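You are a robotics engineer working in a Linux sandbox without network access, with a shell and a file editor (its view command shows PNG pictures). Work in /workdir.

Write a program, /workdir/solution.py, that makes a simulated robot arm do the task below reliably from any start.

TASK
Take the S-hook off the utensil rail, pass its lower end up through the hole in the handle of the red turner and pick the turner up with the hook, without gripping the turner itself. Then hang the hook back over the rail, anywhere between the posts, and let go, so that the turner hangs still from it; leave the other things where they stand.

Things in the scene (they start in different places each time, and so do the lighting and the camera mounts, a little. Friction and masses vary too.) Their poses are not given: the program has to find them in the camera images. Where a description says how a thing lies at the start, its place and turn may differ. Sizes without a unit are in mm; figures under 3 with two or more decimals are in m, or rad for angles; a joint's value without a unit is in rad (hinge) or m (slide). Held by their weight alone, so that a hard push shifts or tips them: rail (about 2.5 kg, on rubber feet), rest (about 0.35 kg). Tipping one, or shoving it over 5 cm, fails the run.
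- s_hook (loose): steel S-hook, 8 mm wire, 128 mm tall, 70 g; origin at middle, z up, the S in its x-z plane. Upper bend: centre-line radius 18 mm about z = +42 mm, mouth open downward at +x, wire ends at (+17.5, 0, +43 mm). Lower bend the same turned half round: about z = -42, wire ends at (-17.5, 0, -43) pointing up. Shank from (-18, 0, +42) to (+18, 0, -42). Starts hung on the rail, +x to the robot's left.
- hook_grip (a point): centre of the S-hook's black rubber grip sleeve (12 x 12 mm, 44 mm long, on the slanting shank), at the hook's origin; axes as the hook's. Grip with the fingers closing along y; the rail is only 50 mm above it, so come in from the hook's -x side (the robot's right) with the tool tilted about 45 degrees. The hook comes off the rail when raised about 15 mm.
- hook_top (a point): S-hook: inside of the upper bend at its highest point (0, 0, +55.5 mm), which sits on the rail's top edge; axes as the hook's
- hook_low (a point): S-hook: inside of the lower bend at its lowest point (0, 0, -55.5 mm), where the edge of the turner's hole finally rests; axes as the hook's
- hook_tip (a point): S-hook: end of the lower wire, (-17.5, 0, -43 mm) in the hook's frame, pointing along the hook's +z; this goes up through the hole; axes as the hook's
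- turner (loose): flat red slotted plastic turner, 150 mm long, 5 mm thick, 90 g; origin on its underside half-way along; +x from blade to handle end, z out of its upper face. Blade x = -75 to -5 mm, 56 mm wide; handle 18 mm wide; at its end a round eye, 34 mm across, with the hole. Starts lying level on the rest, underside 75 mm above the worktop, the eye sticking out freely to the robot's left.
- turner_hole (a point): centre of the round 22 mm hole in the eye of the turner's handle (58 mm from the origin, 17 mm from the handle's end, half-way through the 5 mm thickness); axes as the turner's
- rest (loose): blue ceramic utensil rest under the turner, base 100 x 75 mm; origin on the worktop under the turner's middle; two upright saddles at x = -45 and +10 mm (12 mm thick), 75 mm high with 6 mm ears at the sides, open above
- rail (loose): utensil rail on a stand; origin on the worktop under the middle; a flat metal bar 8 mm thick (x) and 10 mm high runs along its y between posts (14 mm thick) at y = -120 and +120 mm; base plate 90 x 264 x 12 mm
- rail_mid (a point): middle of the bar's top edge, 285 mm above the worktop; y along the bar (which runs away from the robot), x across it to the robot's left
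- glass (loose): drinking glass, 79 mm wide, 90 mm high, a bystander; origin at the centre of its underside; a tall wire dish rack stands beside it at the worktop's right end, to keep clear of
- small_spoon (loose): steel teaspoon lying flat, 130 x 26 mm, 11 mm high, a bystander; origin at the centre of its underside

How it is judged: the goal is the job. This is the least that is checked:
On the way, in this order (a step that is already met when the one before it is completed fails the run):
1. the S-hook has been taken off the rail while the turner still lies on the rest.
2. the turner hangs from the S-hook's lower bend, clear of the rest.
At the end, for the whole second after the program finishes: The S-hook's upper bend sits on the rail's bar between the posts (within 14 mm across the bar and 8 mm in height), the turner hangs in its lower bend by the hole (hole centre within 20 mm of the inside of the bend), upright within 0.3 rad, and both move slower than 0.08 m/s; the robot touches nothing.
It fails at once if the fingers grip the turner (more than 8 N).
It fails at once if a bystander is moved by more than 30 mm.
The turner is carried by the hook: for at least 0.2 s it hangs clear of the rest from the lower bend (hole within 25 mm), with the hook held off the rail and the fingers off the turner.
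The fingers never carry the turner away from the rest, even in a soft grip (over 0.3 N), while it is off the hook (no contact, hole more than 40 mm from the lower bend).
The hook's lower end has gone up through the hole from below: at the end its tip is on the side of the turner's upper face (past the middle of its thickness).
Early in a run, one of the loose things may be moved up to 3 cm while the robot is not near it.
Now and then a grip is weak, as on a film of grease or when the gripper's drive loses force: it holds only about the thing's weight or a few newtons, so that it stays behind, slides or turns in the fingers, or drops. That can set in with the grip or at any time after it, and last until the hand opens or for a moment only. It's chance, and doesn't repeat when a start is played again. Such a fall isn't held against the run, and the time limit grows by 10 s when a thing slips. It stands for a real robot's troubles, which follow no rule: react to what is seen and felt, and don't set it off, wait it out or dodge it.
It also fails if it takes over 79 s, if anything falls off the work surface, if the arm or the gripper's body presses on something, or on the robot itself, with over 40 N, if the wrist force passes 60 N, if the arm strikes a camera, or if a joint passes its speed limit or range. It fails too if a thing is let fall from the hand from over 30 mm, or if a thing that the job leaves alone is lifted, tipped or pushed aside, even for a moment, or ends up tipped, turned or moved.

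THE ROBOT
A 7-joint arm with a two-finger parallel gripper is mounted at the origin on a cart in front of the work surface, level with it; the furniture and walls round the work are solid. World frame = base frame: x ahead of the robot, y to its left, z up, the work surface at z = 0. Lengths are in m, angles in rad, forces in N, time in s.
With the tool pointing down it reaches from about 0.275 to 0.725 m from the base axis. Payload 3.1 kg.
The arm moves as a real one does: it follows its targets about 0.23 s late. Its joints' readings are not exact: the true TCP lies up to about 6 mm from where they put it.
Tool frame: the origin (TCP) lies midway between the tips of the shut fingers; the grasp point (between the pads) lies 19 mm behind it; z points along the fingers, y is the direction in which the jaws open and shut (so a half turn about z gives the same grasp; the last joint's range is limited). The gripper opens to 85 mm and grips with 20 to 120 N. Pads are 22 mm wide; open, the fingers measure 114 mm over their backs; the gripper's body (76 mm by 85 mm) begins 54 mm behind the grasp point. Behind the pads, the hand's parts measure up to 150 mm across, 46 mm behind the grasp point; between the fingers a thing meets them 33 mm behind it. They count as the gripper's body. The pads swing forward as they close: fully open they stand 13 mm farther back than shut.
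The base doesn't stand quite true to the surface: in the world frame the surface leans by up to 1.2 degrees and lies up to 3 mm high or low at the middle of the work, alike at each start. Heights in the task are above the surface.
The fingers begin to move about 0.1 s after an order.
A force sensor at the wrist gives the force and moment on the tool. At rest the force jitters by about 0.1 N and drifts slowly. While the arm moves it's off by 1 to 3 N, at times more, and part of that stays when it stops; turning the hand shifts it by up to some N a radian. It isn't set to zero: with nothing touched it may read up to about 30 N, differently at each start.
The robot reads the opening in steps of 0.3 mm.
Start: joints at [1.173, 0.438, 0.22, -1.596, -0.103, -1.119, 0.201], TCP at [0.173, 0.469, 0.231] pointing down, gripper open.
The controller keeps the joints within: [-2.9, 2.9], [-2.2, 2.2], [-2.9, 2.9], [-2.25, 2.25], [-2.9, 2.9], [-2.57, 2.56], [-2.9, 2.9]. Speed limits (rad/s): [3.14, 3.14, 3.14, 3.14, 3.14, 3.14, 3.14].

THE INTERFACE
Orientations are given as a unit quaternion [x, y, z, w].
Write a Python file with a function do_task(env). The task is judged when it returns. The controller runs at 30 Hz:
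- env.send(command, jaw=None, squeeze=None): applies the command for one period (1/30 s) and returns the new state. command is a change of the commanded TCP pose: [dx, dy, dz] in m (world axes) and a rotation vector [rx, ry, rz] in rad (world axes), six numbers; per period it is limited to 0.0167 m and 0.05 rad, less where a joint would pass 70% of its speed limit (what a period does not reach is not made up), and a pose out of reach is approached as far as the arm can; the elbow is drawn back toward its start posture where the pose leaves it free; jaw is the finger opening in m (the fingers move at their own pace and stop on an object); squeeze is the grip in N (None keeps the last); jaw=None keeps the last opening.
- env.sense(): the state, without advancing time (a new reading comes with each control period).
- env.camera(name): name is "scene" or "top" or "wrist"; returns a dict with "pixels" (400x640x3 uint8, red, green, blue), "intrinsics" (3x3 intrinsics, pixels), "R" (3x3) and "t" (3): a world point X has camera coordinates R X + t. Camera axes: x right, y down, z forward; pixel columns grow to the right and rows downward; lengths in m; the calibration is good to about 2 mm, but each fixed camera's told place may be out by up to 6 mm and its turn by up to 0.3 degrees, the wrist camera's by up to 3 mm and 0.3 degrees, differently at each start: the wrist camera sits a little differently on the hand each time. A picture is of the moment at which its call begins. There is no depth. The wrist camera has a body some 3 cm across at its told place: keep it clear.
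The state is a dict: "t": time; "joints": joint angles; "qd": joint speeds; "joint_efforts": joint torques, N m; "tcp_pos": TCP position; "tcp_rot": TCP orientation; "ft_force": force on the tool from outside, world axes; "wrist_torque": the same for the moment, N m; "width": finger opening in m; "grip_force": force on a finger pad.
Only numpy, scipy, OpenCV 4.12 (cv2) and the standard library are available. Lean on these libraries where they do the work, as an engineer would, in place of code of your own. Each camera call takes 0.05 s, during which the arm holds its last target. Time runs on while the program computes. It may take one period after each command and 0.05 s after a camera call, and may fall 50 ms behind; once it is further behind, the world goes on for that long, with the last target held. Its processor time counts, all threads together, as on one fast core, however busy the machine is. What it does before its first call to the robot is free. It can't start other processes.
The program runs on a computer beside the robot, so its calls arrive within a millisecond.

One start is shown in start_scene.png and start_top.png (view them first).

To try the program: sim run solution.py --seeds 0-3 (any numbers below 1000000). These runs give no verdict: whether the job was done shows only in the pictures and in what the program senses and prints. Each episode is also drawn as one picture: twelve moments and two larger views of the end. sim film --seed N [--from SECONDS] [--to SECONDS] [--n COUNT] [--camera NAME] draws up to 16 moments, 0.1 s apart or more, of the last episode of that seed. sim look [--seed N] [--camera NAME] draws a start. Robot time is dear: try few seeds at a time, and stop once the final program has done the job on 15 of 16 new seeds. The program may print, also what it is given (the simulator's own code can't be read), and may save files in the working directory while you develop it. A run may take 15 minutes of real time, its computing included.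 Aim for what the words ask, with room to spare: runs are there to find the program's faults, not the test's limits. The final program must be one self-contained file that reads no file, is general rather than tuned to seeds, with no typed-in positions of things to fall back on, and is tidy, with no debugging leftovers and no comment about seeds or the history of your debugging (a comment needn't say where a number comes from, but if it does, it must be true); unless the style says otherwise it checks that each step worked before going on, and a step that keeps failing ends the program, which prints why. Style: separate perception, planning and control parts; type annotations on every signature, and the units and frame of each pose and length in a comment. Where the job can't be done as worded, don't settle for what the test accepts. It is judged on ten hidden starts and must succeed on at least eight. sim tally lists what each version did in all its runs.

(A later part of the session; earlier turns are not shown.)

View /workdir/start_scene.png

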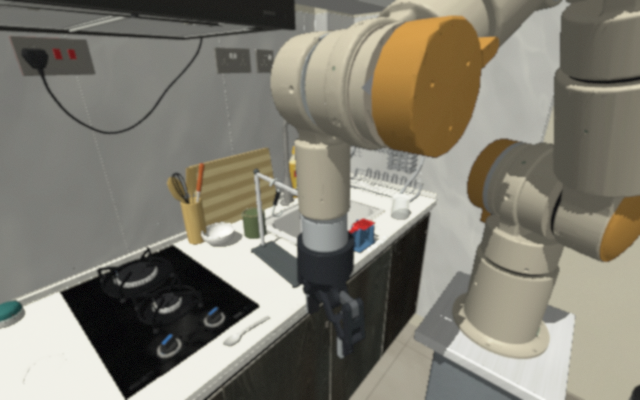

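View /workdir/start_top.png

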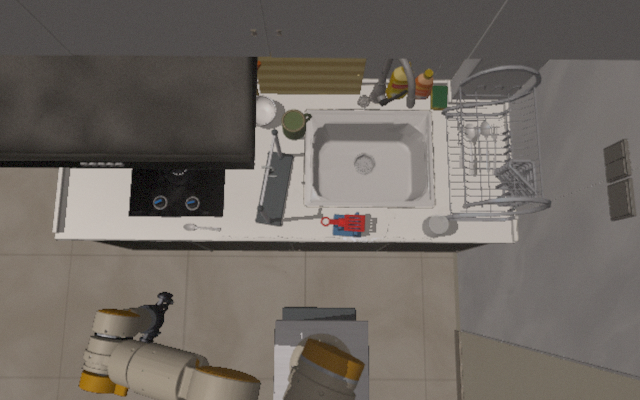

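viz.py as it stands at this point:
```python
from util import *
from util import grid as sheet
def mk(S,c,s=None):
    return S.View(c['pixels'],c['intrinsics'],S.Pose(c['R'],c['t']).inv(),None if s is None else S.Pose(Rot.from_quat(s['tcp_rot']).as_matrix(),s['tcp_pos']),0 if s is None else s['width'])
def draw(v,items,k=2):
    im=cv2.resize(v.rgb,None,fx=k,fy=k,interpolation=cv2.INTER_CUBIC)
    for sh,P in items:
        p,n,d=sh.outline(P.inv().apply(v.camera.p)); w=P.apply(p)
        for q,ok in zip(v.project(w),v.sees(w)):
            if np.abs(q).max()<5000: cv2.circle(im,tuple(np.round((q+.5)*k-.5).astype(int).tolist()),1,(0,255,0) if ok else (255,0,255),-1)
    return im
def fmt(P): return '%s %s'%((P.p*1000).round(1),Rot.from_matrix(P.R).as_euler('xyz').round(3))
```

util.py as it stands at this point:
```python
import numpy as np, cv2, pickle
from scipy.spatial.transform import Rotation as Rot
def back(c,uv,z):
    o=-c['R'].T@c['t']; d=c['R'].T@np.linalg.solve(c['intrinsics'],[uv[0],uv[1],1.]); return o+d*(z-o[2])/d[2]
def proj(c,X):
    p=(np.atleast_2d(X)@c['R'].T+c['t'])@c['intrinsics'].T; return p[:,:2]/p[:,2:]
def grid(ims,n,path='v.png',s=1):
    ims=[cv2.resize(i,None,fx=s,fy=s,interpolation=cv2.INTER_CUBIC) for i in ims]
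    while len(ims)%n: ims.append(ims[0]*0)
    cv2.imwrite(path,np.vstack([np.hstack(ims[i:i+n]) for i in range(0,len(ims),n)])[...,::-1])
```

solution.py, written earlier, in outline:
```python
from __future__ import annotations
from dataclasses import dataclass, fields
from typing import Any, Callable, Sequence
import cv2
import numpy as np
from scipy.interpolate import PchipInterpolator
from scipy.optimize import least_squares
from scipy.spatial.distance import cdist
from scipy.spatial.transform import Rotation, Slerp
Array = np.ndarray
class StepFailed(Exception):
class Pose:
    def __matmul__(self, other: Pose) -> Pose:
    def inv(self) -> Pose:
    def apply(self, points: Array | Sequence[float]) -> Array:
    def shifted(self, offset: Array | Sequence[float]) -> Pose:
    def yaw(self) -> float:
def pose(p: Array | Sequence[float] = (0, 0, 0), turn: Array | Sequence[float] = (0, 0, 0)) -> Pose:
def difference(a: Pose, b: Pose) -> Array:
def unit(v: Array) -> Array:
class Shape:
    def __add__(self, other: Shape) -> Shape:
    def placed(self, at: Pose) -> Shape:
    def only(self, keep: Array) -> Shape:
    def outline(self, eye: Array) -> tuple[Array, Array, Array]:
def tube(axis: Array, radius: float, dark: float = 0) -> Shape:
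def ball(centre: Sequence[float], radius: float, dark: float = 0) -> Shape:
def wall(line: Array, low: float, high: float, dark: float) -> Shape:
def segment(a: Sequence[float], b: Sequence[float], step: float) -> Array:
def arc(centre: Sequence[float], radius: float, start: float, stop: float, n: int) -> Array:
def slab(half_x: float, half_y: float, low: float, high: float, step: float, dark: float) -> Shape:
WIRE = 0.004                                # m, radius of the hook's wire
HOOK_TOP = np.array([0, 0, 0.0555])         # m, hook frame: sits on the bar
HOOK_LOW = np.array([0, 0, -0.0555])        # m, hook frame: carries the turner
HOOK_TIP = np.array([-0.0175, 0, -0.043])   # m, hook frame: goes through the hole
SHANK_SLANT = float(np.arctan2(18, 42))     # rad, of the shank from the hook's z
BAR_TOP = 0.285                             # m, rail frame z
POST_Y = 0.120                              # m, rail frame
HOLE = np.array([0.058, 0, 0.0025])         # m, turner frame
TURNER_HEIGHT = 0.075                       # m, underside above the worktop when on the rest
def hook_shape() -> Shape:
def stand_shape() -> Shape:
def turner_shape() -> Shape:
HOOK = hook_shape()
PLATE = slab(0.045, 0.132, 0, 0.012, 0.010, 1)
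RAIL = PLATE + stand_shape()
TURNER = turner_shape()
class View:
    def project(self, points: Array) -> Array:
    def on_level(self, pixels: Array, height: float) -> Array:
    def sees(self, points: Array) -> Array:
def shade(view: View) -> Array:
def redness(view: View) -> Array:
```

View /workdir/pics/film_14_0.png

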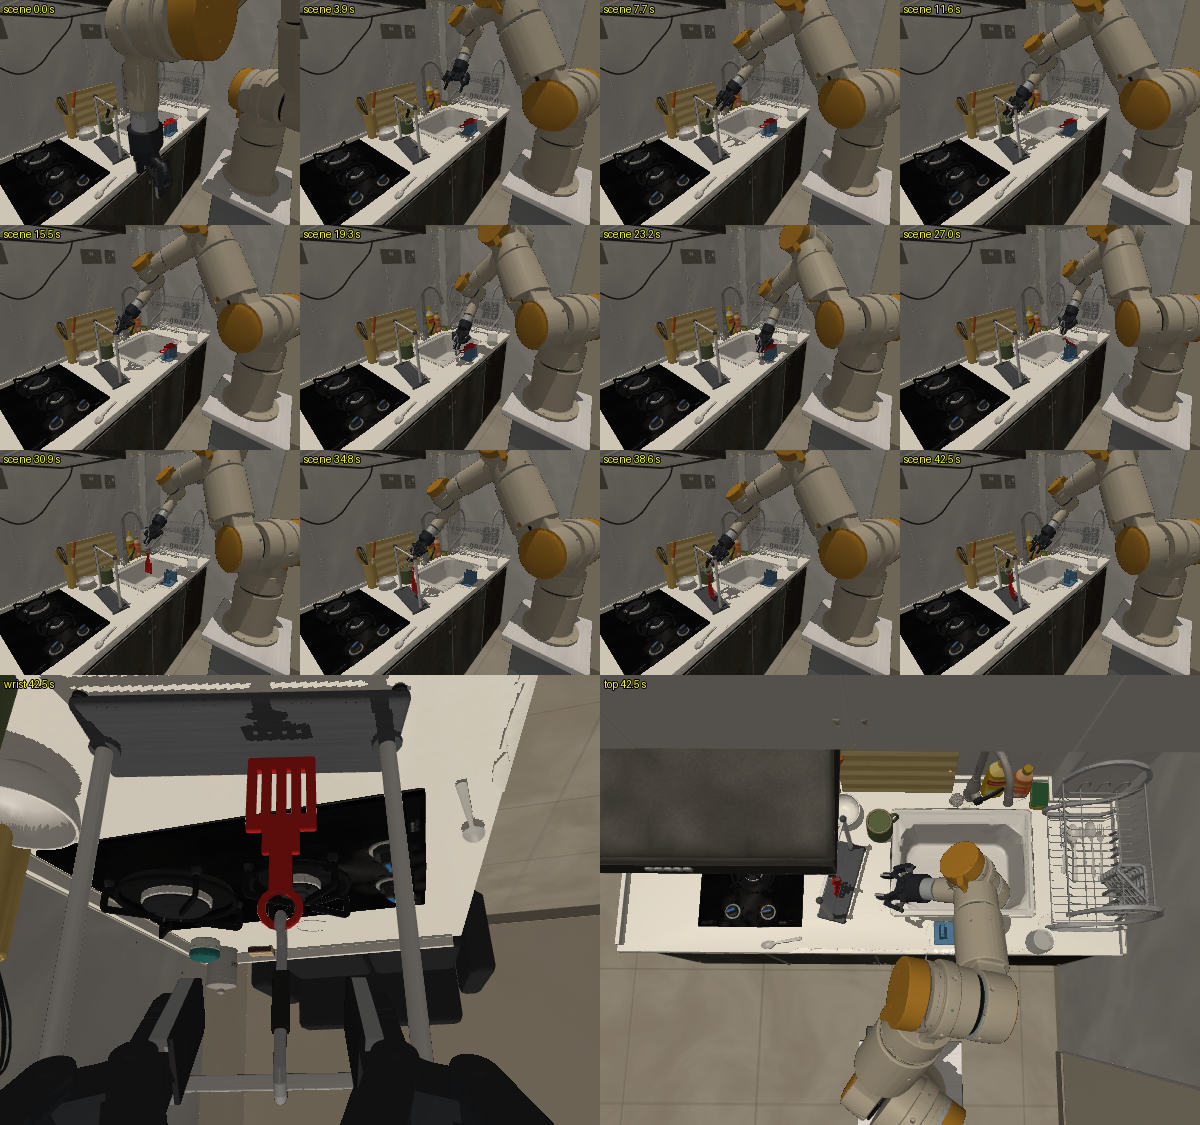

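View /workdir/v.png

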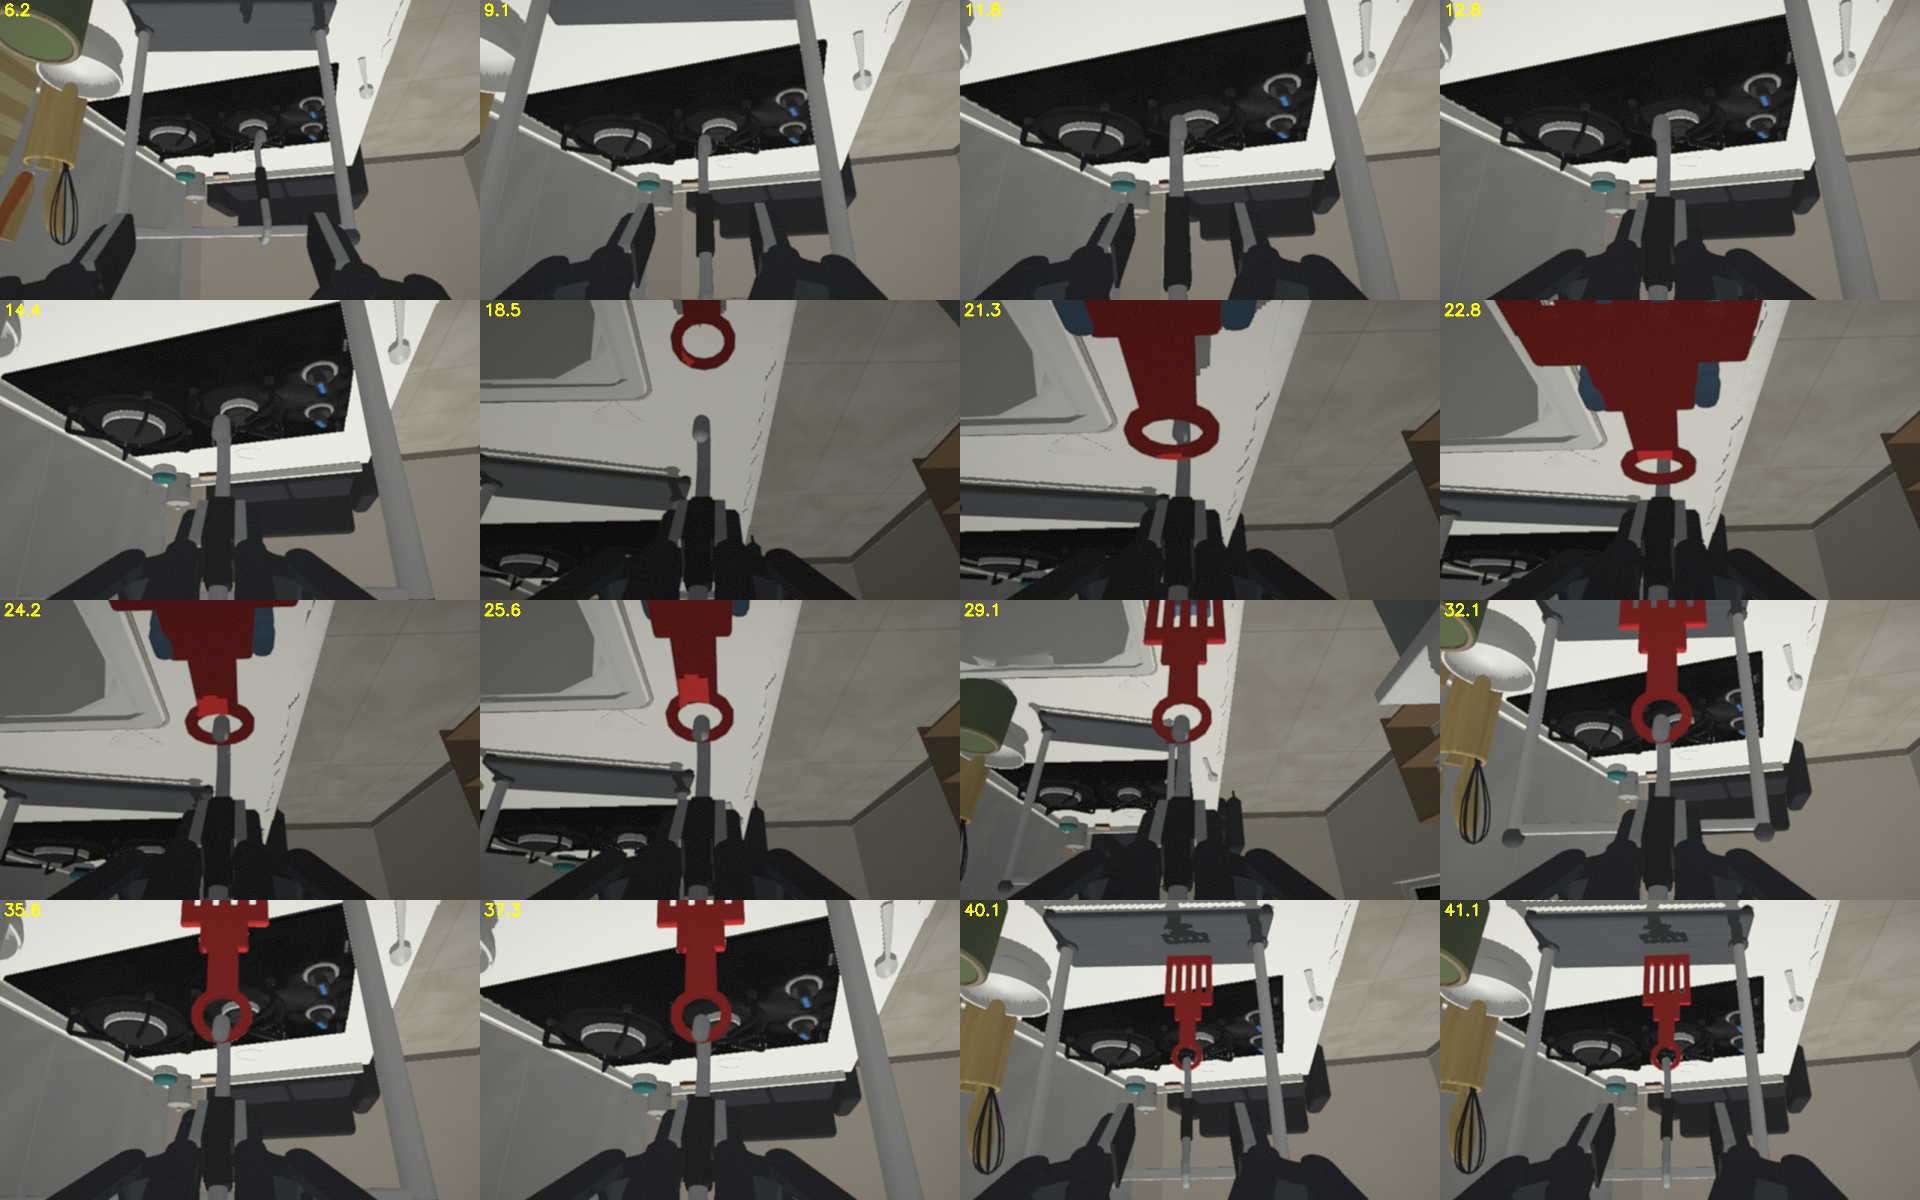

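```bash
cd /workdir; cat > t3.py <<'E'
from viz import *
import solution as S
log,sh=pickle.load(open('data/run_873771361.pkl','rb'))
V=[mk(S,c,s if n=='wrist' else None) for n,s,c in sh]
t=S.spot_turner(V[0]).pose
ims=[]
for i in (6,7):
    f=S.locate_turner(V[i],t,.04); h=S.locate_held_hook(V[i],S.GRIP.inv())
    ims.append(draw(V[i],[(S.TURNER,f.pose),(S.HOOK,V[i].tool@h.pose)],4)[:1400,900:1500])
r=S.locate_rail(V[1],S.spot_rail(V[0]).pose,.04).pose; h=S.locate_hanging_hook(V[1],r).pose
ims.append(draw(V[2],[(S.HOOK,h)],4)[200:1600,900:1500])
ims.append(draw(V[3],[(S.HOOK,h)],4)[200:1600,900:1500])
sheet(ims,4)
E
python3 t3.py; time sim run dbg.py --seeds 1-4
```

View /workdir/v.png

```text
seed 1: ran (44.03 s, 0.35 s of it while the program computed)
  peaks (forces smoothed over 0.04 s; joint_speed as a share of its limit): {'wrist_N': 3.53, 'joint_speed': 0.29}
  printed:
    0.0 rail [603.8 249.3  -0. ] [-0.    -0.     1.797] 0.81 [  2.  -12.8  -5.8] 0.0855 0.0
    0.0 turner [ 468.9 -118.    75. ] [ 0.    -0.     1.528] 1.0 [  2.  -12.8  -5.8] 0.0855 0.0
    6.1 rail [612.7 239.4   4.6] [-0.018 -0.002  1.752] 0.73 [ -5.8 -10.4  -4.6] 0.0855 0.0
    6.1 hook [642.9 245.  235.3] [-1.500e-02 -1.000e-03  1.784e+00] 0.63 [ -5.8 -10.4  -4.6] 0.0855 0.0
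    8.9 hook [642.  245.2 236.1] [-0.009 -0.002  1.775] 0.63 [ -5.9 -10.1  -4.9] 0.0499 0.0
    11.1 at [642.  245.2 236.1] [-0.009 -0.002  1.775] 0.63 [ -5.2 -10.3  -4.8] 0.0499 0.0
    12.1 held [  0.   -1.5 -19.8] [ 3.141 -0.872  3.138] 0.69 [ -5.1 -11.   -5.3] 0.0107 68.04596900939941
    12.1 nom [  0.   0. -19.] [ 3.142 -0.873  3.142] 0 [ -5.1 -11.   -5.3] 0.0107 68.04596900939941
    13.6 held [ -0.1  -1.4 -19.8] [-3.141 -0.873  3.135] 0.72 [ -5.5 -10.4  -5.8] 0.0107 68.03409934043884
    18.1 turner [ 478.2 -127.9   72.4] [-1.000e-03 -2.000e-03  1.529e+00] 0.59 [-5.8 -7.9 -5.6] 0.0107 68.03704261779785
    18.1 held [ -0.4  -1.4 -19.9] [-3.142 -0.871  3.134] 0.61 [-5.8 -7.9 -5.6] 0.0107 68.03704261779785
    20.9 turner [ 477.4 -126.    72.1] [-0.002 -0.008  1.516] 0.58 [-5.8 -9.  -5.6] 0.0107 68.05850744247437
    20.9 held [ -0.4  -1.3 -19.8] [ 3.14  -0.87   3.135] 0.57 [-5.8 -9.  -5.6] 0.0107 68.05850744247437
    22.4 under [ 477.4 -126.    72.1] [-0.002 -0.008  1.516] 0.58 [-5.7 -8.6 -5.3] 0.0107 68.06641459465027
    23.8 in [ 477.4 -126.    72.1] [-0.002 -0.008  1.516] 0.58 [-5.7 -8.4 -5.6] 0.0107 68.06485891342163
    25.2 up [ 477.4 -126.    72.1] [-0.002 -0.008  1.516] 0.58 [-5.7 -8.6 -6.1] 0.0107 68.06116461753845
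    28.7 held [ -0.3  -1.5 -19.9] [-3.141 -0.871  3.135] 0.58 [-5.7 -8.7 -7.2] 0.0107 68.04547905921936
    33.6 rail [612.5 239.5   4.6] [-0.018 -0.006  1.75 ] 0.64 [ -5.7 -10.4  -6.8] 0.0107 68.04060101509094
    33.6 held [ -0.1  -1.3 -19.8] [-3.142 -0.873  3.134] 0.7 [ -5.7 -10.4  -6.8] 0.0107 68.04060101509094
    37.1 over [ 477.4 -126.    72.1] [-0.002 -0.008  1.516] 0.58 [ -5.5 -10.4  -6.6] 0.0107 68.04136991500854
    38.8 down [ 477.4 -126.    72.1] [-0.002 -0.008  1.516] 0.58 [ -5.  -10.9  -3. ] 0.0107 68.22903871536255
    41.6 hook [643.5 244.9 235.4] [ 1.00e-03 -6.00e-03  1.74e+00] 0.62 [ -5.6 -10.4  -4.8] 0.0499 0.0
    KEY 2087473399
seed 2: ran (42.14 s, 0.29 s of it while the program computed)
  peaks (forces smoothed over 0.04 s; joint_speed as a share of its limit): {'wrist_N': 2.31, 'joint_speed': 0.25}
  printed:
    0.0 rail [627.9 168.   -0. ] [0.    0.    1.345] 0.79 [ -0.5  -4.9 -19.3] 0.0855 0.0
    0.0 turner [481.2 -33.5  75. ] [0.    0.    1.632] 0.98 [ -0.5  -4.9 -19.3] 0.0855 0.0
    6.0 rail [622.2 164.3   3.5] [-0.013  0.016  1.36 ] 0.73 [ -4.   -4.2 -19.1] 0.0855 0.0
    6.0 hook [609.8 171.7 232.9] [-0.024 -0.002  1.334] 0.62 [ -4.   -4.2 -19.1] 0.0855 0.0
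    8.9 hook [610.  172.3 233.2] [-0.014 -0.013  1.291] 0.75 [ -4.2  -4.1 -19.2] 0.0499 0.0
    11.7 at [610.  172.3 233.2] [-0.014 -0.013  1.291] 0.75 [ -4.6  -4.6 -19.3] 0.0499 0.0
    12.7 held [ -1.3   1.1 -18.4] [-3.141 -0.87   3.14 ] 0.77 [ -4.3  -4.9 -17.3] 0.0107 68.08561563491821
    12.7 nom [  0.   0. -19.] [ 3.142 -0.873  3.142] 0 [ -4.3  -4.9 -17.3] 0.0107 68.08561563491821
    14.2 held [ -1.5   1.  -18.4] [-3.141 -0.868  3.14 ] 0.77 [ -4.2  -4.3 -20.5] 0.0107 68.05941224098206
    18.1 turner [476.1 -35.2  72.1] [-1.000e-03 -1.000e-03  1.631e+00] 0.47 [ -4.   -4.7 -20.1] 0.0107 68.0551815032959
    18.1 held [ -1.9   1.1 -18.4] [ 3.141 -0.863 -3.141] 0.84 [ -4.   -4.7 -20.1] 0.0107 68.0551815032959
    20.3 turner [476.1 -32.8  72.7] [-0.002 -0.008  1.629] 0.55 [ -4.2  -4.6 -20.4] 0.0107 68.07635307312012
    20.3 held [ -1.9   1.1 -18.5] [ 3.14  -0.864 -3.14 ] 0.55 [ -4.2  -4.6 -20.4] 0.0107 68.07635307312012
    22.3 under [476.1 -32.8  72.7] [-0.002 -0.008  1.629] 0.55 [ -4.1  -4.8 -19.7] 0.0107 68.0807375907898
    23.8 in [476.1 -32.8  72.7] [-0.002 -0.008  1.629] 0.55 [ -4.1  -4.6 -19.9] 0.0107 68.08117747306824
    25.2 up [476.1 -32.8  72.7] [-0.002 -0.008  1.629] 0.55 [ -4.   -5.1 -20.6] 0.0107 68.07644605636597
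    28.7 held [ -1.9   1.1 -18.4] [ 3.142 -0.863  3.141] 0.79 [ -3.9  -4.9 -20.7] 0.0107 68.0697762966156
    30.6 rail [622.4 165.1   3.2] [-0.013  0.01   1.358] 0.7 [ -4.3  -4.4 -21.1] 0.0107 68.08878421783447
    30.6 held [ -1.4   1.  -18.4] [-3.14  -0.87   3.139] 0.71 [ -4.3  -4.4 -21.1] 0.0107 68.08878421783447
    35.2 over [476.1 -32.8  72.7] [-0.002 -0.008  1.629] 0.55 [ -4.5  -4.2 -21.3] 0.0107 68.09029340744019
    36.9 down [476.1 -32.8  72.7] [-0.002 -0.008  1.629] 0.55 [ -4.6  -4.3 -18.5] 0.0107 68.18670988082886
    39.7 hook [611.9 171.6 232.4] [-0.008 -0.006  1.347] 0.76 [ -4.5  -4.2 -19.5] 0.0499 0.0
    KEY 1896147771
seed 3: ran (41.37 s, 0.28 s of it while the program computed)
  peaks (forces smoothed over 0.04 s; joint_speed as a share of its limit): {'wrist_N': 2.72, 'joint_speed': 0.28}
  printed:
    0.0 rail [634.7 233.4   0. ] [ 0.   -0.    1.61] 0.71 [ 6.3 -0.   0.6] 0.0855 0.0
    0.0 turner [ 474.6 -153.5   75. ] [ 0.    -0.     1.511] 0.99 [ 6.3 -0.   0.6] 0.0855 0.0
    6.1 rail [638.7 234.9   1.6] [-0.015  0.005  1.606] 0.71 [ 4.8 -2.5 -1.1] 0.0855 0.0
    6.1 hook [662.1 237.9 233.1] [-0.011 -0.008  1.585] 0.64 [ 4.8 -2.5 -1.1] 0.0855 0.0
    7.8 hook [661.1 238.8 233.7] [-0.011 -0.023  1.587] 0.64 [ 4.5 -2.6 -1.1] 0.0499 0.0
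    9.4 at [661.1 238.8 233.7] [-0.011 -0.023  1.587] 0.64 [ 4.1 -2.5 -1. ] 0.0499 0.0
    10.3 held [  0.4   0.6 -19.2] [ 3.141 -0.871 -3.141] 0.64 [ 4.2 -1.   0.6] 0.0107 68.03424596786499
    10.3 nom [  0.   0. -19.] [ 3.142 -0.873  3.142] 0 [ 4.2 -1.   0.6] 0.0107 68.03424596786499
    11.9 held [  0.5   0.6 -19.3] [-3.139 -0.872  3.137] 0.74 [ 4.4 -2.6 -2. ] 0.0107 68.08448553085327
    16.5 turner [ 476.7 -148.4   69. ] [-0.    -0.002  1.502] 0.56 [ 4.6 -2.8 -1.2] 0.0107 68.06159019470215
    16.5 held [  0.1   0.7 -19.3] [-3.14  -0.869  3.134] 0.76 [ 4.6 -2.8 -1.2] 0.0107 68.06159019470215
    19.3 turner [ 475.5 -147.9   71.3] [ 0.    -0.008  1.493] 0.53 [ 4.6 -2.5 -1.4] 0.0107 68.06327104568481
    19.3 held [  0.4   0.7 -19.2] [-3.141 -0.869  3.136] 0.58 [ 4.6 -2.5 -1.4] 0.0107 68.06327104568481
    20.8 under [ 475.5 -147.9   71.3] [ 0.    -0.008  1.493] 0.53 [ 4.5 -2.8 -1.5] 0.0107 68.06737303733826
    22.2 in [ 475.5 -147.9   71.3] [ 0.    -0.008  1.493] 0.53 [ 4.6 -2.6 -1.4] 0.0107 68.06764841079712
    23.6 up [ 475.5 -147.9   71.3] [ 0.    -0.008  1.493] 0.53 [ 4.7 -2.8 -2.1] 0.0107 68.06244850158691
    27.1 held [  0.1   0.6 -19.4] [-3.139 -0.87   3.134] 0.65 [ 4.5 -2.7 -2.6] 0.0107 68.06137561798096
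    30.9 rail [638.9 234.1   4. ] [-0.018  0.012  1.6  ] 0.65 [ 4.8 -2.2 -2.5] 0.0107 68.05689454078674
    30.9 held [  0.2   0.5 -19.3] [-3.138 -0.87   3.133] 0.64 [ 4.8 -2.2 -2.5] 0.0107 68.05689454078674
    34.4 over [ 475.5 -147.9   71.3] [ 0.    -0.008  1.493] 0.53 [ 4.7 -2.4 -2.8] 0.0107 68.05915117263794
    36.1 down [ 475.5 -147.9   71.3] [ 0.    -0.008  1.493] 0.53 [ 4.8 -1.9 -1.4] 0.0107 68.04691672325134
    39.0 hook [662.3 237.3 232.9] [ 0.002 -0.007  1.599] 0.6 [ 4.7 -2.3 -1. ] 0.0499 0.0
    KEY 1116530410
seed 4: ran (39.78 s, 0.29 s of it while the program computed)
  peaks (forces smoothed over 0.04 s; joint_speed as a share of its limit): {'wrist_N': 3.02, 'joint_speed': 0.25}
  printed:
    0.0 rail [610.2 177.2  -0. ] [0.    0.    1.348] 0.69 [-15.7  -1.3  -4.8] 0.0855 0.0
    0.0 turner [469.8 -34.3  75. ] [0.    0.    1.484] 0.97 [-15.7  -1.3  -4.8] 0.0855 0.0
    6.0 rail [6.195e+02 1.727e+02 4.000e-01] [-0.019  0.014  1.352] 0.77 [-9.5  1.3 -3.2] 0.0855 0.0
    6.0 hook [613.9 178.3 229.3] [-0.019 -0.003  1.343] 0.7 [-9.5  1.3 -3.2] 0.0855 0.0
    8.8 hook [613.5 179.  229.6] [-0.01  -0.008  1.327] 0.7 [-9.5  0.8 -3.1] 0.0499 0.0
    10.4 at [613.5 179.  229.6] [-0.01  -0.008  1.327] 0.7 [-10.2   0.9  -3.1] 0.0499 0.0
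    11.4 held [  0.1   0.5 -19.2] [ 3.14  -0.871  3.139] 0.68 [-10.1   2.4  -1.1] 0.0107 68.01772713661194
    11.4 nom [  0.   0. -19.] [ 3.142 -0.873  3.142] 0 [-10.1   2.4  -1.1] 0.0107 68.01772713661194
    12.9 held [  0.1   0.5 -19.2] [-3.141 -0.87   3.134] 0.69 [-9.8  0.8 -3.6] 0.0107 68.04381608963013
    16.8 turner [479.8 -36.6  69.5] [-1.000e-03 -1.000e-03  1.484e+00] 0.52 [-9.5  2.3 -3.9] 0.0107 68.06727290153503
    16.8 held [ -0.    0.6 -19.3] [-3.139 -0.869  3.133] 0.51 [-9.5  2.3 -3.9] 0.0107 68.06727290153503
    19.6 turner [479.1 -33.7  69.2] [-1.000e-03 -1.300e-02  1.478e+00] 0.46 [-9.5  2.1 -4. ] 0.0107 68.05138349533081
    19.6 held [ -0.2   0.6 -19.3] [-3.141 -0.868  3.134] 0.44 [-9.5  2.1 -4. ] 0.0107 68.05138349533081
    21.1 under [479.1 -33.7  69.2] [-1.000e-03 -1.300e-02  1.478e+00] 0.46 [-9.9  1.9 -3.8] 0.0107 68.05623292922974
    22.5 in [479.1 -33.7  69.2] [-1.000e-03 -1.300e-02  1.478e+00] 0.46 [-9.5  2.2 -3.8] 0.0107 68.05635809898376
    23.9 up [479.1 -33.7  69.2] [-1.000e-03 -1.300e-02  1.478e+00] 0.46 [-9.8  1.8 -4. ] 0.0107 68.05140852928162
    27.4 held [ -0.    0.8 -19.3] [-3.139 -0.871  3.13 ] 0.58 [-9.6  2.  -4.4] 0.0107 68.04498553276062
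    29.4 rail [6.197e+02 1.734e+02 3.000e-01] [-0.018  0.008  1.355] 0.69 [-9.6  1.  -4.6] 0.0107 68.06525588035583
    29.4 held [  0.    0.7 -19.2] [-3.141 -0.869  3.132] 0.65 [-9.6  1.  -4.6] 0.0107 68.06525588035583
    32.8 over [479.1 -33.7  69.2] [-1.000e-03 -1.300e-02  1.478e+00] 0.46 [-9.9  1.  -4.6] 0.0107 68.06715130805969
    34.6 down [479.1 -33.7  69.2] [-1.000e-03 -1.300e-02  1.478e+00] 0.46 [-9.6  1.1 -3.9] 0.0107 68.06307792663574
    37.4 hook [614.8 178.2 229.3] [-0.009 -0.006  1.356] 0.57 [-9.4  0.8 -3.4] 0.0499 0.0
    KEY 54799587
seed 1 drawn, picture: /workdir/pics/film_18_1.png
seed 2 drawn, picture: /workdir/pics/film_18_2.png
seed 3 drawn, picture: /workdir/pics/film_18_3.png
seed 4 drawn, picture: /workdir/pics/film_18_4.png
4 run

real	2m13.731s
user	0m0.053s
sys	0m0.017s
```

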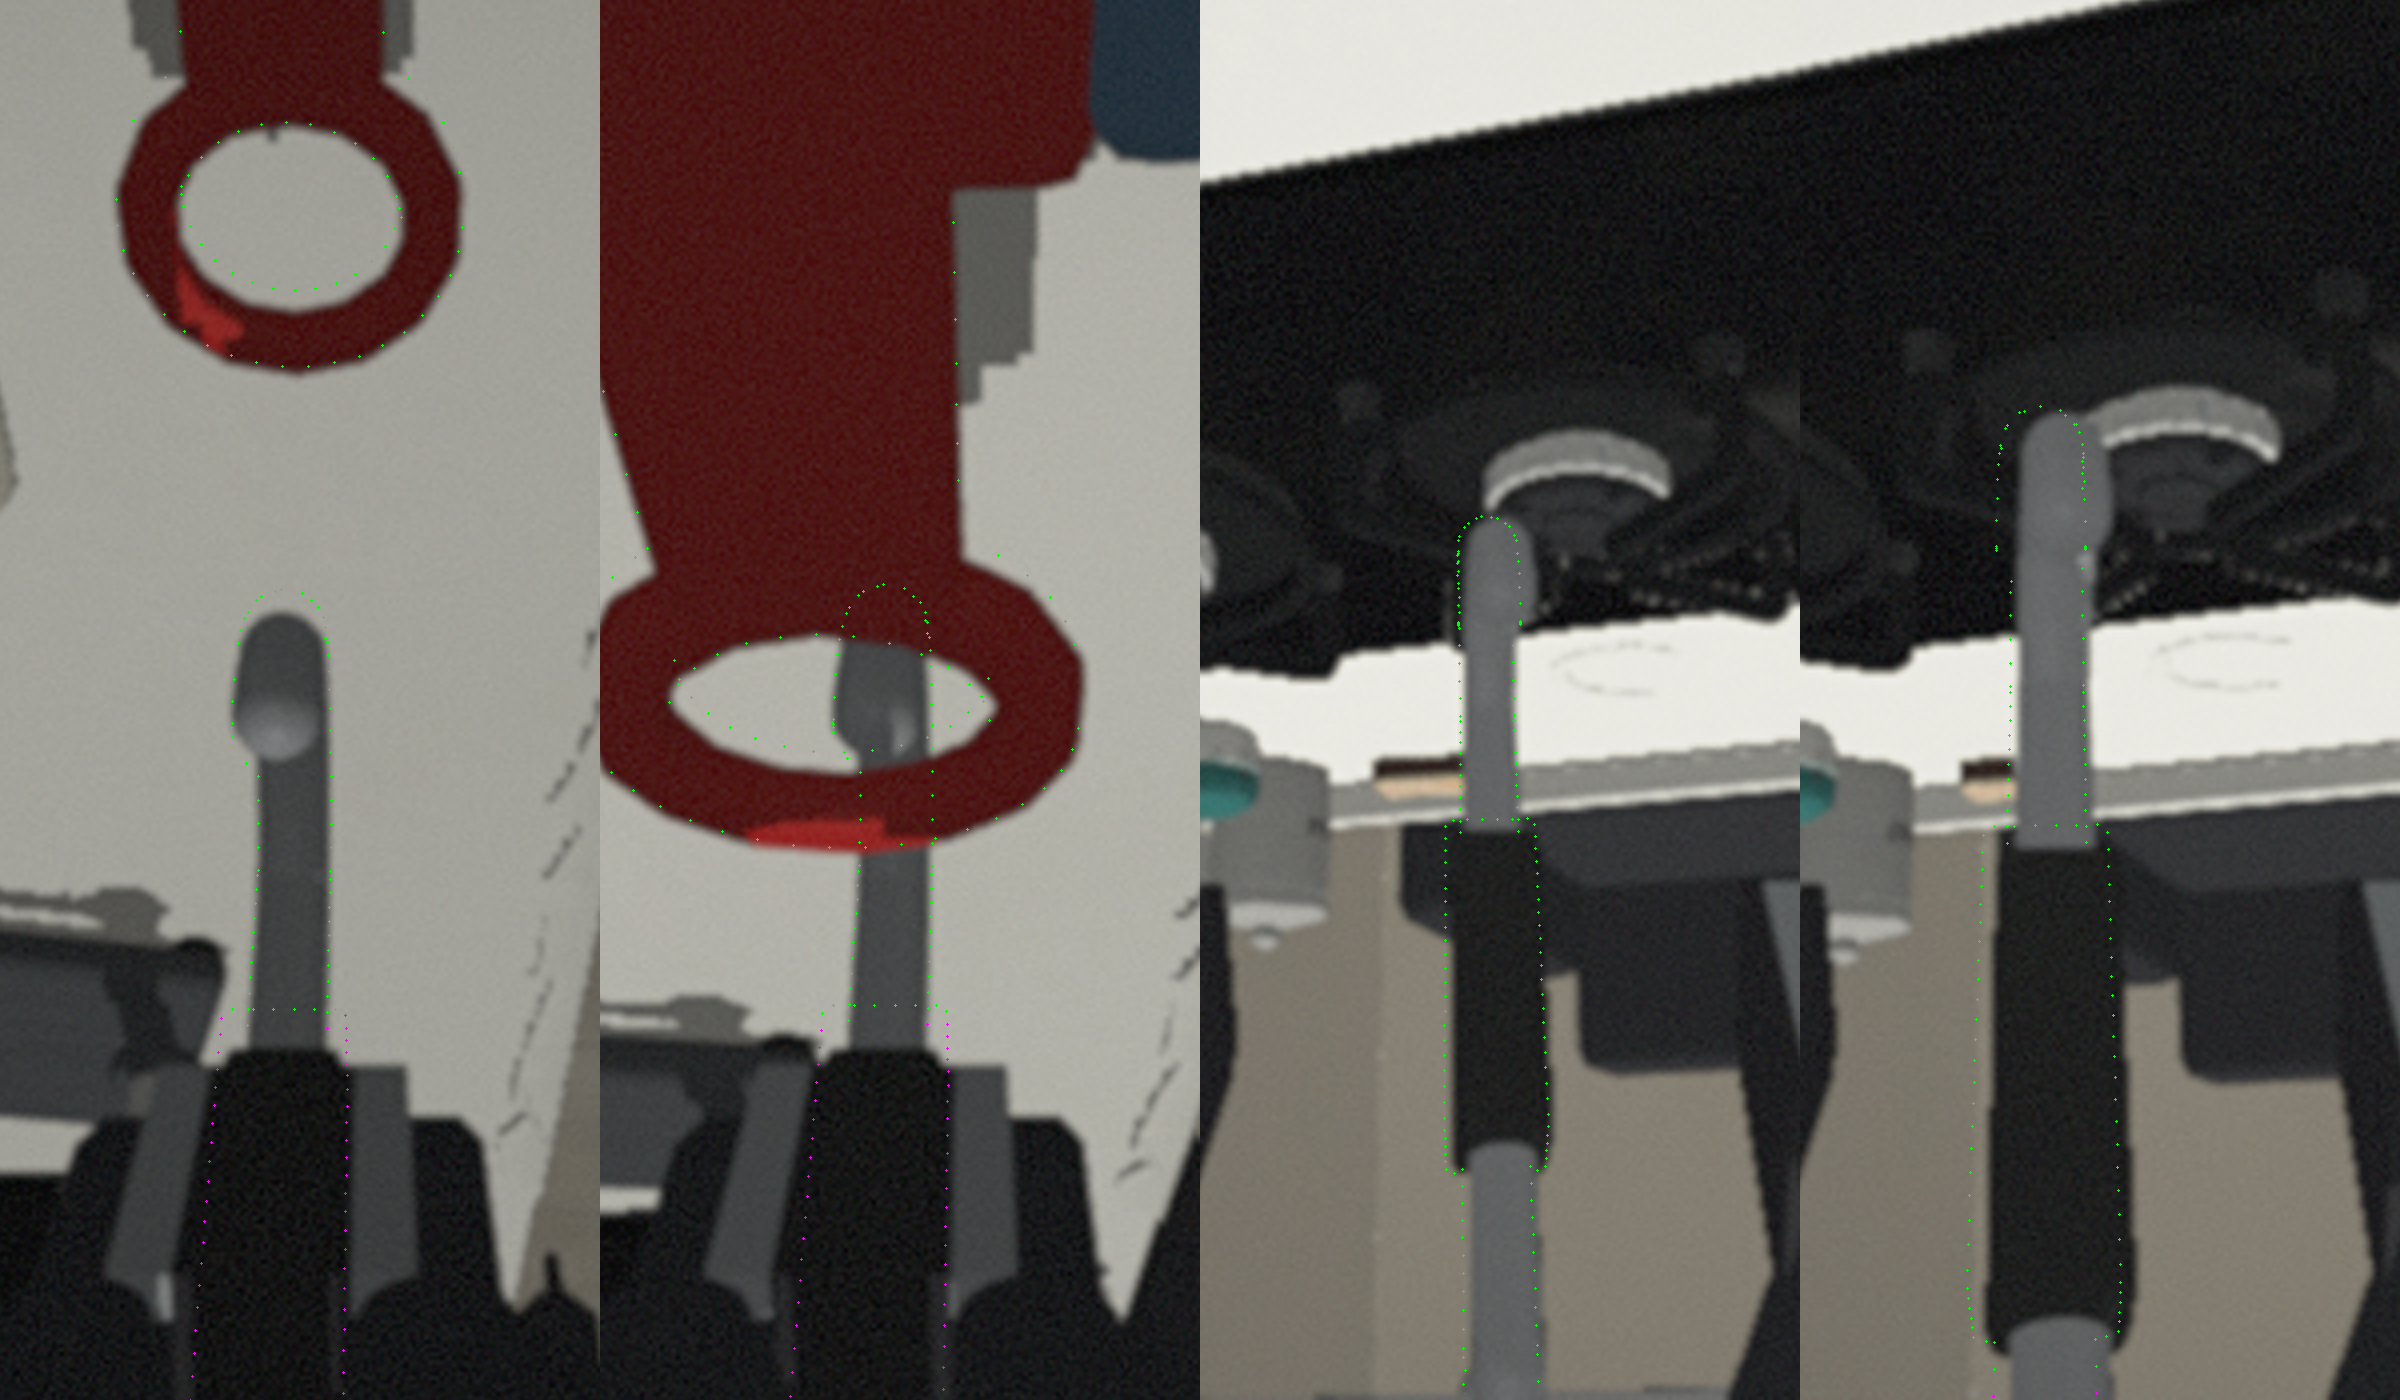

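```bash
cd /workdir; python3 - <<'E'
from util import *
log,sh=pickle.load(open('data/run_873771361.pkl','rb'))
for a,b in ((9.8,11.9),(34,35.7)):
  for s in [s for s in log if a<s['t']<b][::2]: print(round(s['t'],2),(s['tcp_pos']*1000).round(2),np.abs(s['qd']).max().round(3),s['ft_force'].round(1))
import glob
for f in glob.glob('data/run_*'):
    log,sh=pickle.load(open(f,'rb')); n,s,c=sh[1]
    R=Rot.from_quat(s['tcp_rot']).as_matrix(); print((R.T@(-c['R'].T@c['t']-s['tcp_pos'])*1000).round(1),Rot.from_matrix(R.T@c['R'].T).as_euler('xyz').round(3), c['intrinsics'][0,0], np.array([s['joints'] for s in log]).min(0).round(2),np.array([s['joints'] for s in log]).max(0).round(2))
E
sim film --seed 1 --from 22 --to 30 --n 12 --camera scene
```

```text
9.83 [617.15 213.92 230.4 ] 0.133 [  5.7   0.2 -28.2]
9.9 [617.45 219.32 228.03] 0.132 [  4.7   0.4 -28.9]
9.97 [618.85 224.47 226.62] 0.126 [  4.5   0.1 -29.2]
10.03 [620.72 229.2  225.74] 0.118 [  5.6   1.1 -29.2]
10.1 [622.2  233.6  224.81] 0.106 [  5.9   0.3 -28.2]
10.17 [623.3  237.55 223.86] 0.091 [  5.3   0.7 -28.7]
10.23 [624.17 240.88 223.02] 0.074 [  5.2   0.4 -28.6]
10.3 [624.87 243.43 222.4 ] 0.054 [  5.7   0.  -28.3]
10.37 [625.38 245.07 222.01] 0.036 [  5.3   0.1 -28.4]
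10.43 [625.77 245.85 221.8 ] 0.024 [  5.7   0.2 -28.7]
10.5 [626.07 246.14 221.7 ] 0.015 [  5.6   0.4 -28.4]
10.57 [626.32 246.31 221.69] 0.013 [  5.4  -0.  -28.6]
10.63 [626.44 246.66 221.76] 0.015 [  5.7  -0.  -28.3]
10.7 [626.52 247.03 221.86] 0.014 [  5.9   0.2 -28.4]
10.77 [626.61 247.32 221.93] 0.013 [  5.4   0.2 -28.2]
10.83 [626.69 247.68 222.04] 0.013 [  5.4   0.1 -28.4]
10.9 [626.76 248.06 222.15] 0.013 [  5.7   0.3 -28.2]
10.97 [626.82 248.4  222.24] 0.013 [  5.5   0.3 -28.5]
11.03 [626.87 248.7  222.33] 0.011 [  5.5   0.1 -28.5]
11.1 [626.91 248.98 222.4 ] 0.011 [  5.5  -0.2 -28.7]
11.17 [626.95 249.25 222.47] 0.01 [  5.1   0.2 -28.7]
11.23 [626.9  249.51 222.48] 0.013 [  5.7   0.4 -28.6]
11.3 [626.31 249.83 222.12] 0.02 [  5.2  -0.1 -28.6]
11.37 [625.81 249.87 221.83] 0.019 [  5.    0.4 -28.6]
11.43 [625.74 248.91 221.48] 0.031 [  5.6   0.4 -29. ]
11.5 [625.69 247.63 221.03] 0.028 [  5.3   0.2 -29.2]
11.57 [625.66 246.7  220.74] 0.021 [  5.5   0.3 -28.6]
11.63 [625.6  246.28 220.59] 0.013 [  5.3   0.1 -28.2]
11.7 [625.55 246.14 220.52] 0.009 [  5.5   0.2 -28.7]
11.77 [625.49 246.07 220.45] 0.008 [  5.5   0.1 -28.6]
11.83 [625.45 246.02 220.39] 0.007 [  5.6   0.2 -28.6]
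34.03 [608.73 176.17 246.95] 0.13 [  5.4  -0.  -29.8]
34.1 [609.51 181.2  246.  ] 0.128 [  5.7   0.1 -30. ]
34.17 [610.15 186.14 245.15] 0.127 [  5.3  -0.1 -30.5]
34.23 [610.67 191.08 244.38] 0.128 [  5.6  -0.1 -30.4]
34.3 [611.72 195.92 244.08] 0.125 [  5.2   0.4 -30.7]
34.37 [613.67 200.36 244.38] 0.124 [  5.9  -0.1 -29.7]
34.43 [615.4  204.32 244.33] 0.119 [  5.3   0.2 -30.1]
34.5 [616.77 208.3  244.16] 0.116 [  5.7   0.2 -29.7]
34.57 [617.93 212.32 243.98] 0.112 [  5.    0.2 -29.8]
34.63 [619.04 216.18 243.82] 0.107 [  5.4   0.4 -30.2]
34.7 [620.1  219.84 243.72] 0.101 [  5.4   0.2 -30. ]
34.77 [621.08 223.29 243.64] 0.096 [  5.8   0.4 -30.3]
34.83 [621.96 226.5  243.57] 0.087 [  5.7   0.6 -29.8]
34.9 [622.74 229.42 243.51] 0.079 [  5.    0.4 -30.2]
34.97 [623.45 232.04 243.47] 0.07 [  5.7   0.  -30.5]
35.03 [624.07 234.32 243.44] 0.059 [  5.6   0.4 -30.7]
35.1 [624.6  236.25 243.43] 0.05 [  6.    0.1 -30.1]
35.17 [625.03 237.8  243.42] 0.04 [  5.4   0.3 -30.5]
35.23 [625.35 238.96 243.43] 0.028 [  5.7   0.3 -30. ]
35.3 [625.56 239.71 243.43] 0.017 [  5.1   0.2 -30. ]
35.37 [625.71 240.11 243.44] 0.008 [  5.7   0.3 -30. ]
35.43 [625.8  240.33 243.45] 0.005 [  5.7  -0.1 -30.2]
35.5 [625.84 240.48 243.46] 0.004 [  5.5  -0.1 -30. ]
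35.57 [625.86 240.59 243.48] 0.003 [  5.4  -0.1 -30.2]
35.68 [625.86 240.75 243.5 ] 0.002 [  5.4  -0.2 -30.5]
[  83.9   10.9 -142.8] [-0.327  0.     1.572] 400.41497101971686 [-0.81  0.22 -0.22 -1.72 -0.1  -1.58  0.2 ] [ 1.17  0.79  0.61 -1.15  0.73 -0.94  1.48]
[  83.9   10.9 -142.8] [-0.327  0.     1.572] 400.41497101971686 [-0.98  0.22 -0.18 -1.7  -0.1  -1.94  0.2 ] [ 1.17  1.04  1.08 -0.44  0.49 -1.02  1.65]
[  83.9   10.9 -142.8] [-0.327  0.     1.572] 400.41497101971686 [-1.01  0.22 -0.2  -1.64 -0.1  -1.71  0.2 ] [ 1.17  0.93  0.89 -0.74  0.57 -1.03  1.65]
[  83.9   10.9 -142.8] [-0.327  0.     1.572] 400.41497101971686 [-0.93  0.22 -0.23 -1.64 -0.1  -1.63  0.2 ] [ 1.17  0.82  0.62 -1.16  0.74 -0.83  1.57]
[  83.9   10.9 -142.8] [-0.327  0.     1.572] 400.41497101971686 [-0.83  0.22 -0.22 -1.78 -0.1  -1.57  0.2 ] [ 1.17  0.77  0.61 -1.21  0.76 -0.85  1.49]
picture: /workdir/pics/part_0_1.png
```

View /workdir/pics/part_0_1.png

```bash
cd /workdir; python3 - <<'E'
from util import *
ims=[]
for k in (2087473399,1896147771,1116530410,54799587):
    log,sh=pickle.load(open('data/run_%d.pkl'%k,'rb'))
    ims+=[sh[i][2]['pixels'][:,120:480] for i in (1,7,9,10,11,16)]
grid(ims,6,s=.9)
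E
```

View /workdir/v.png

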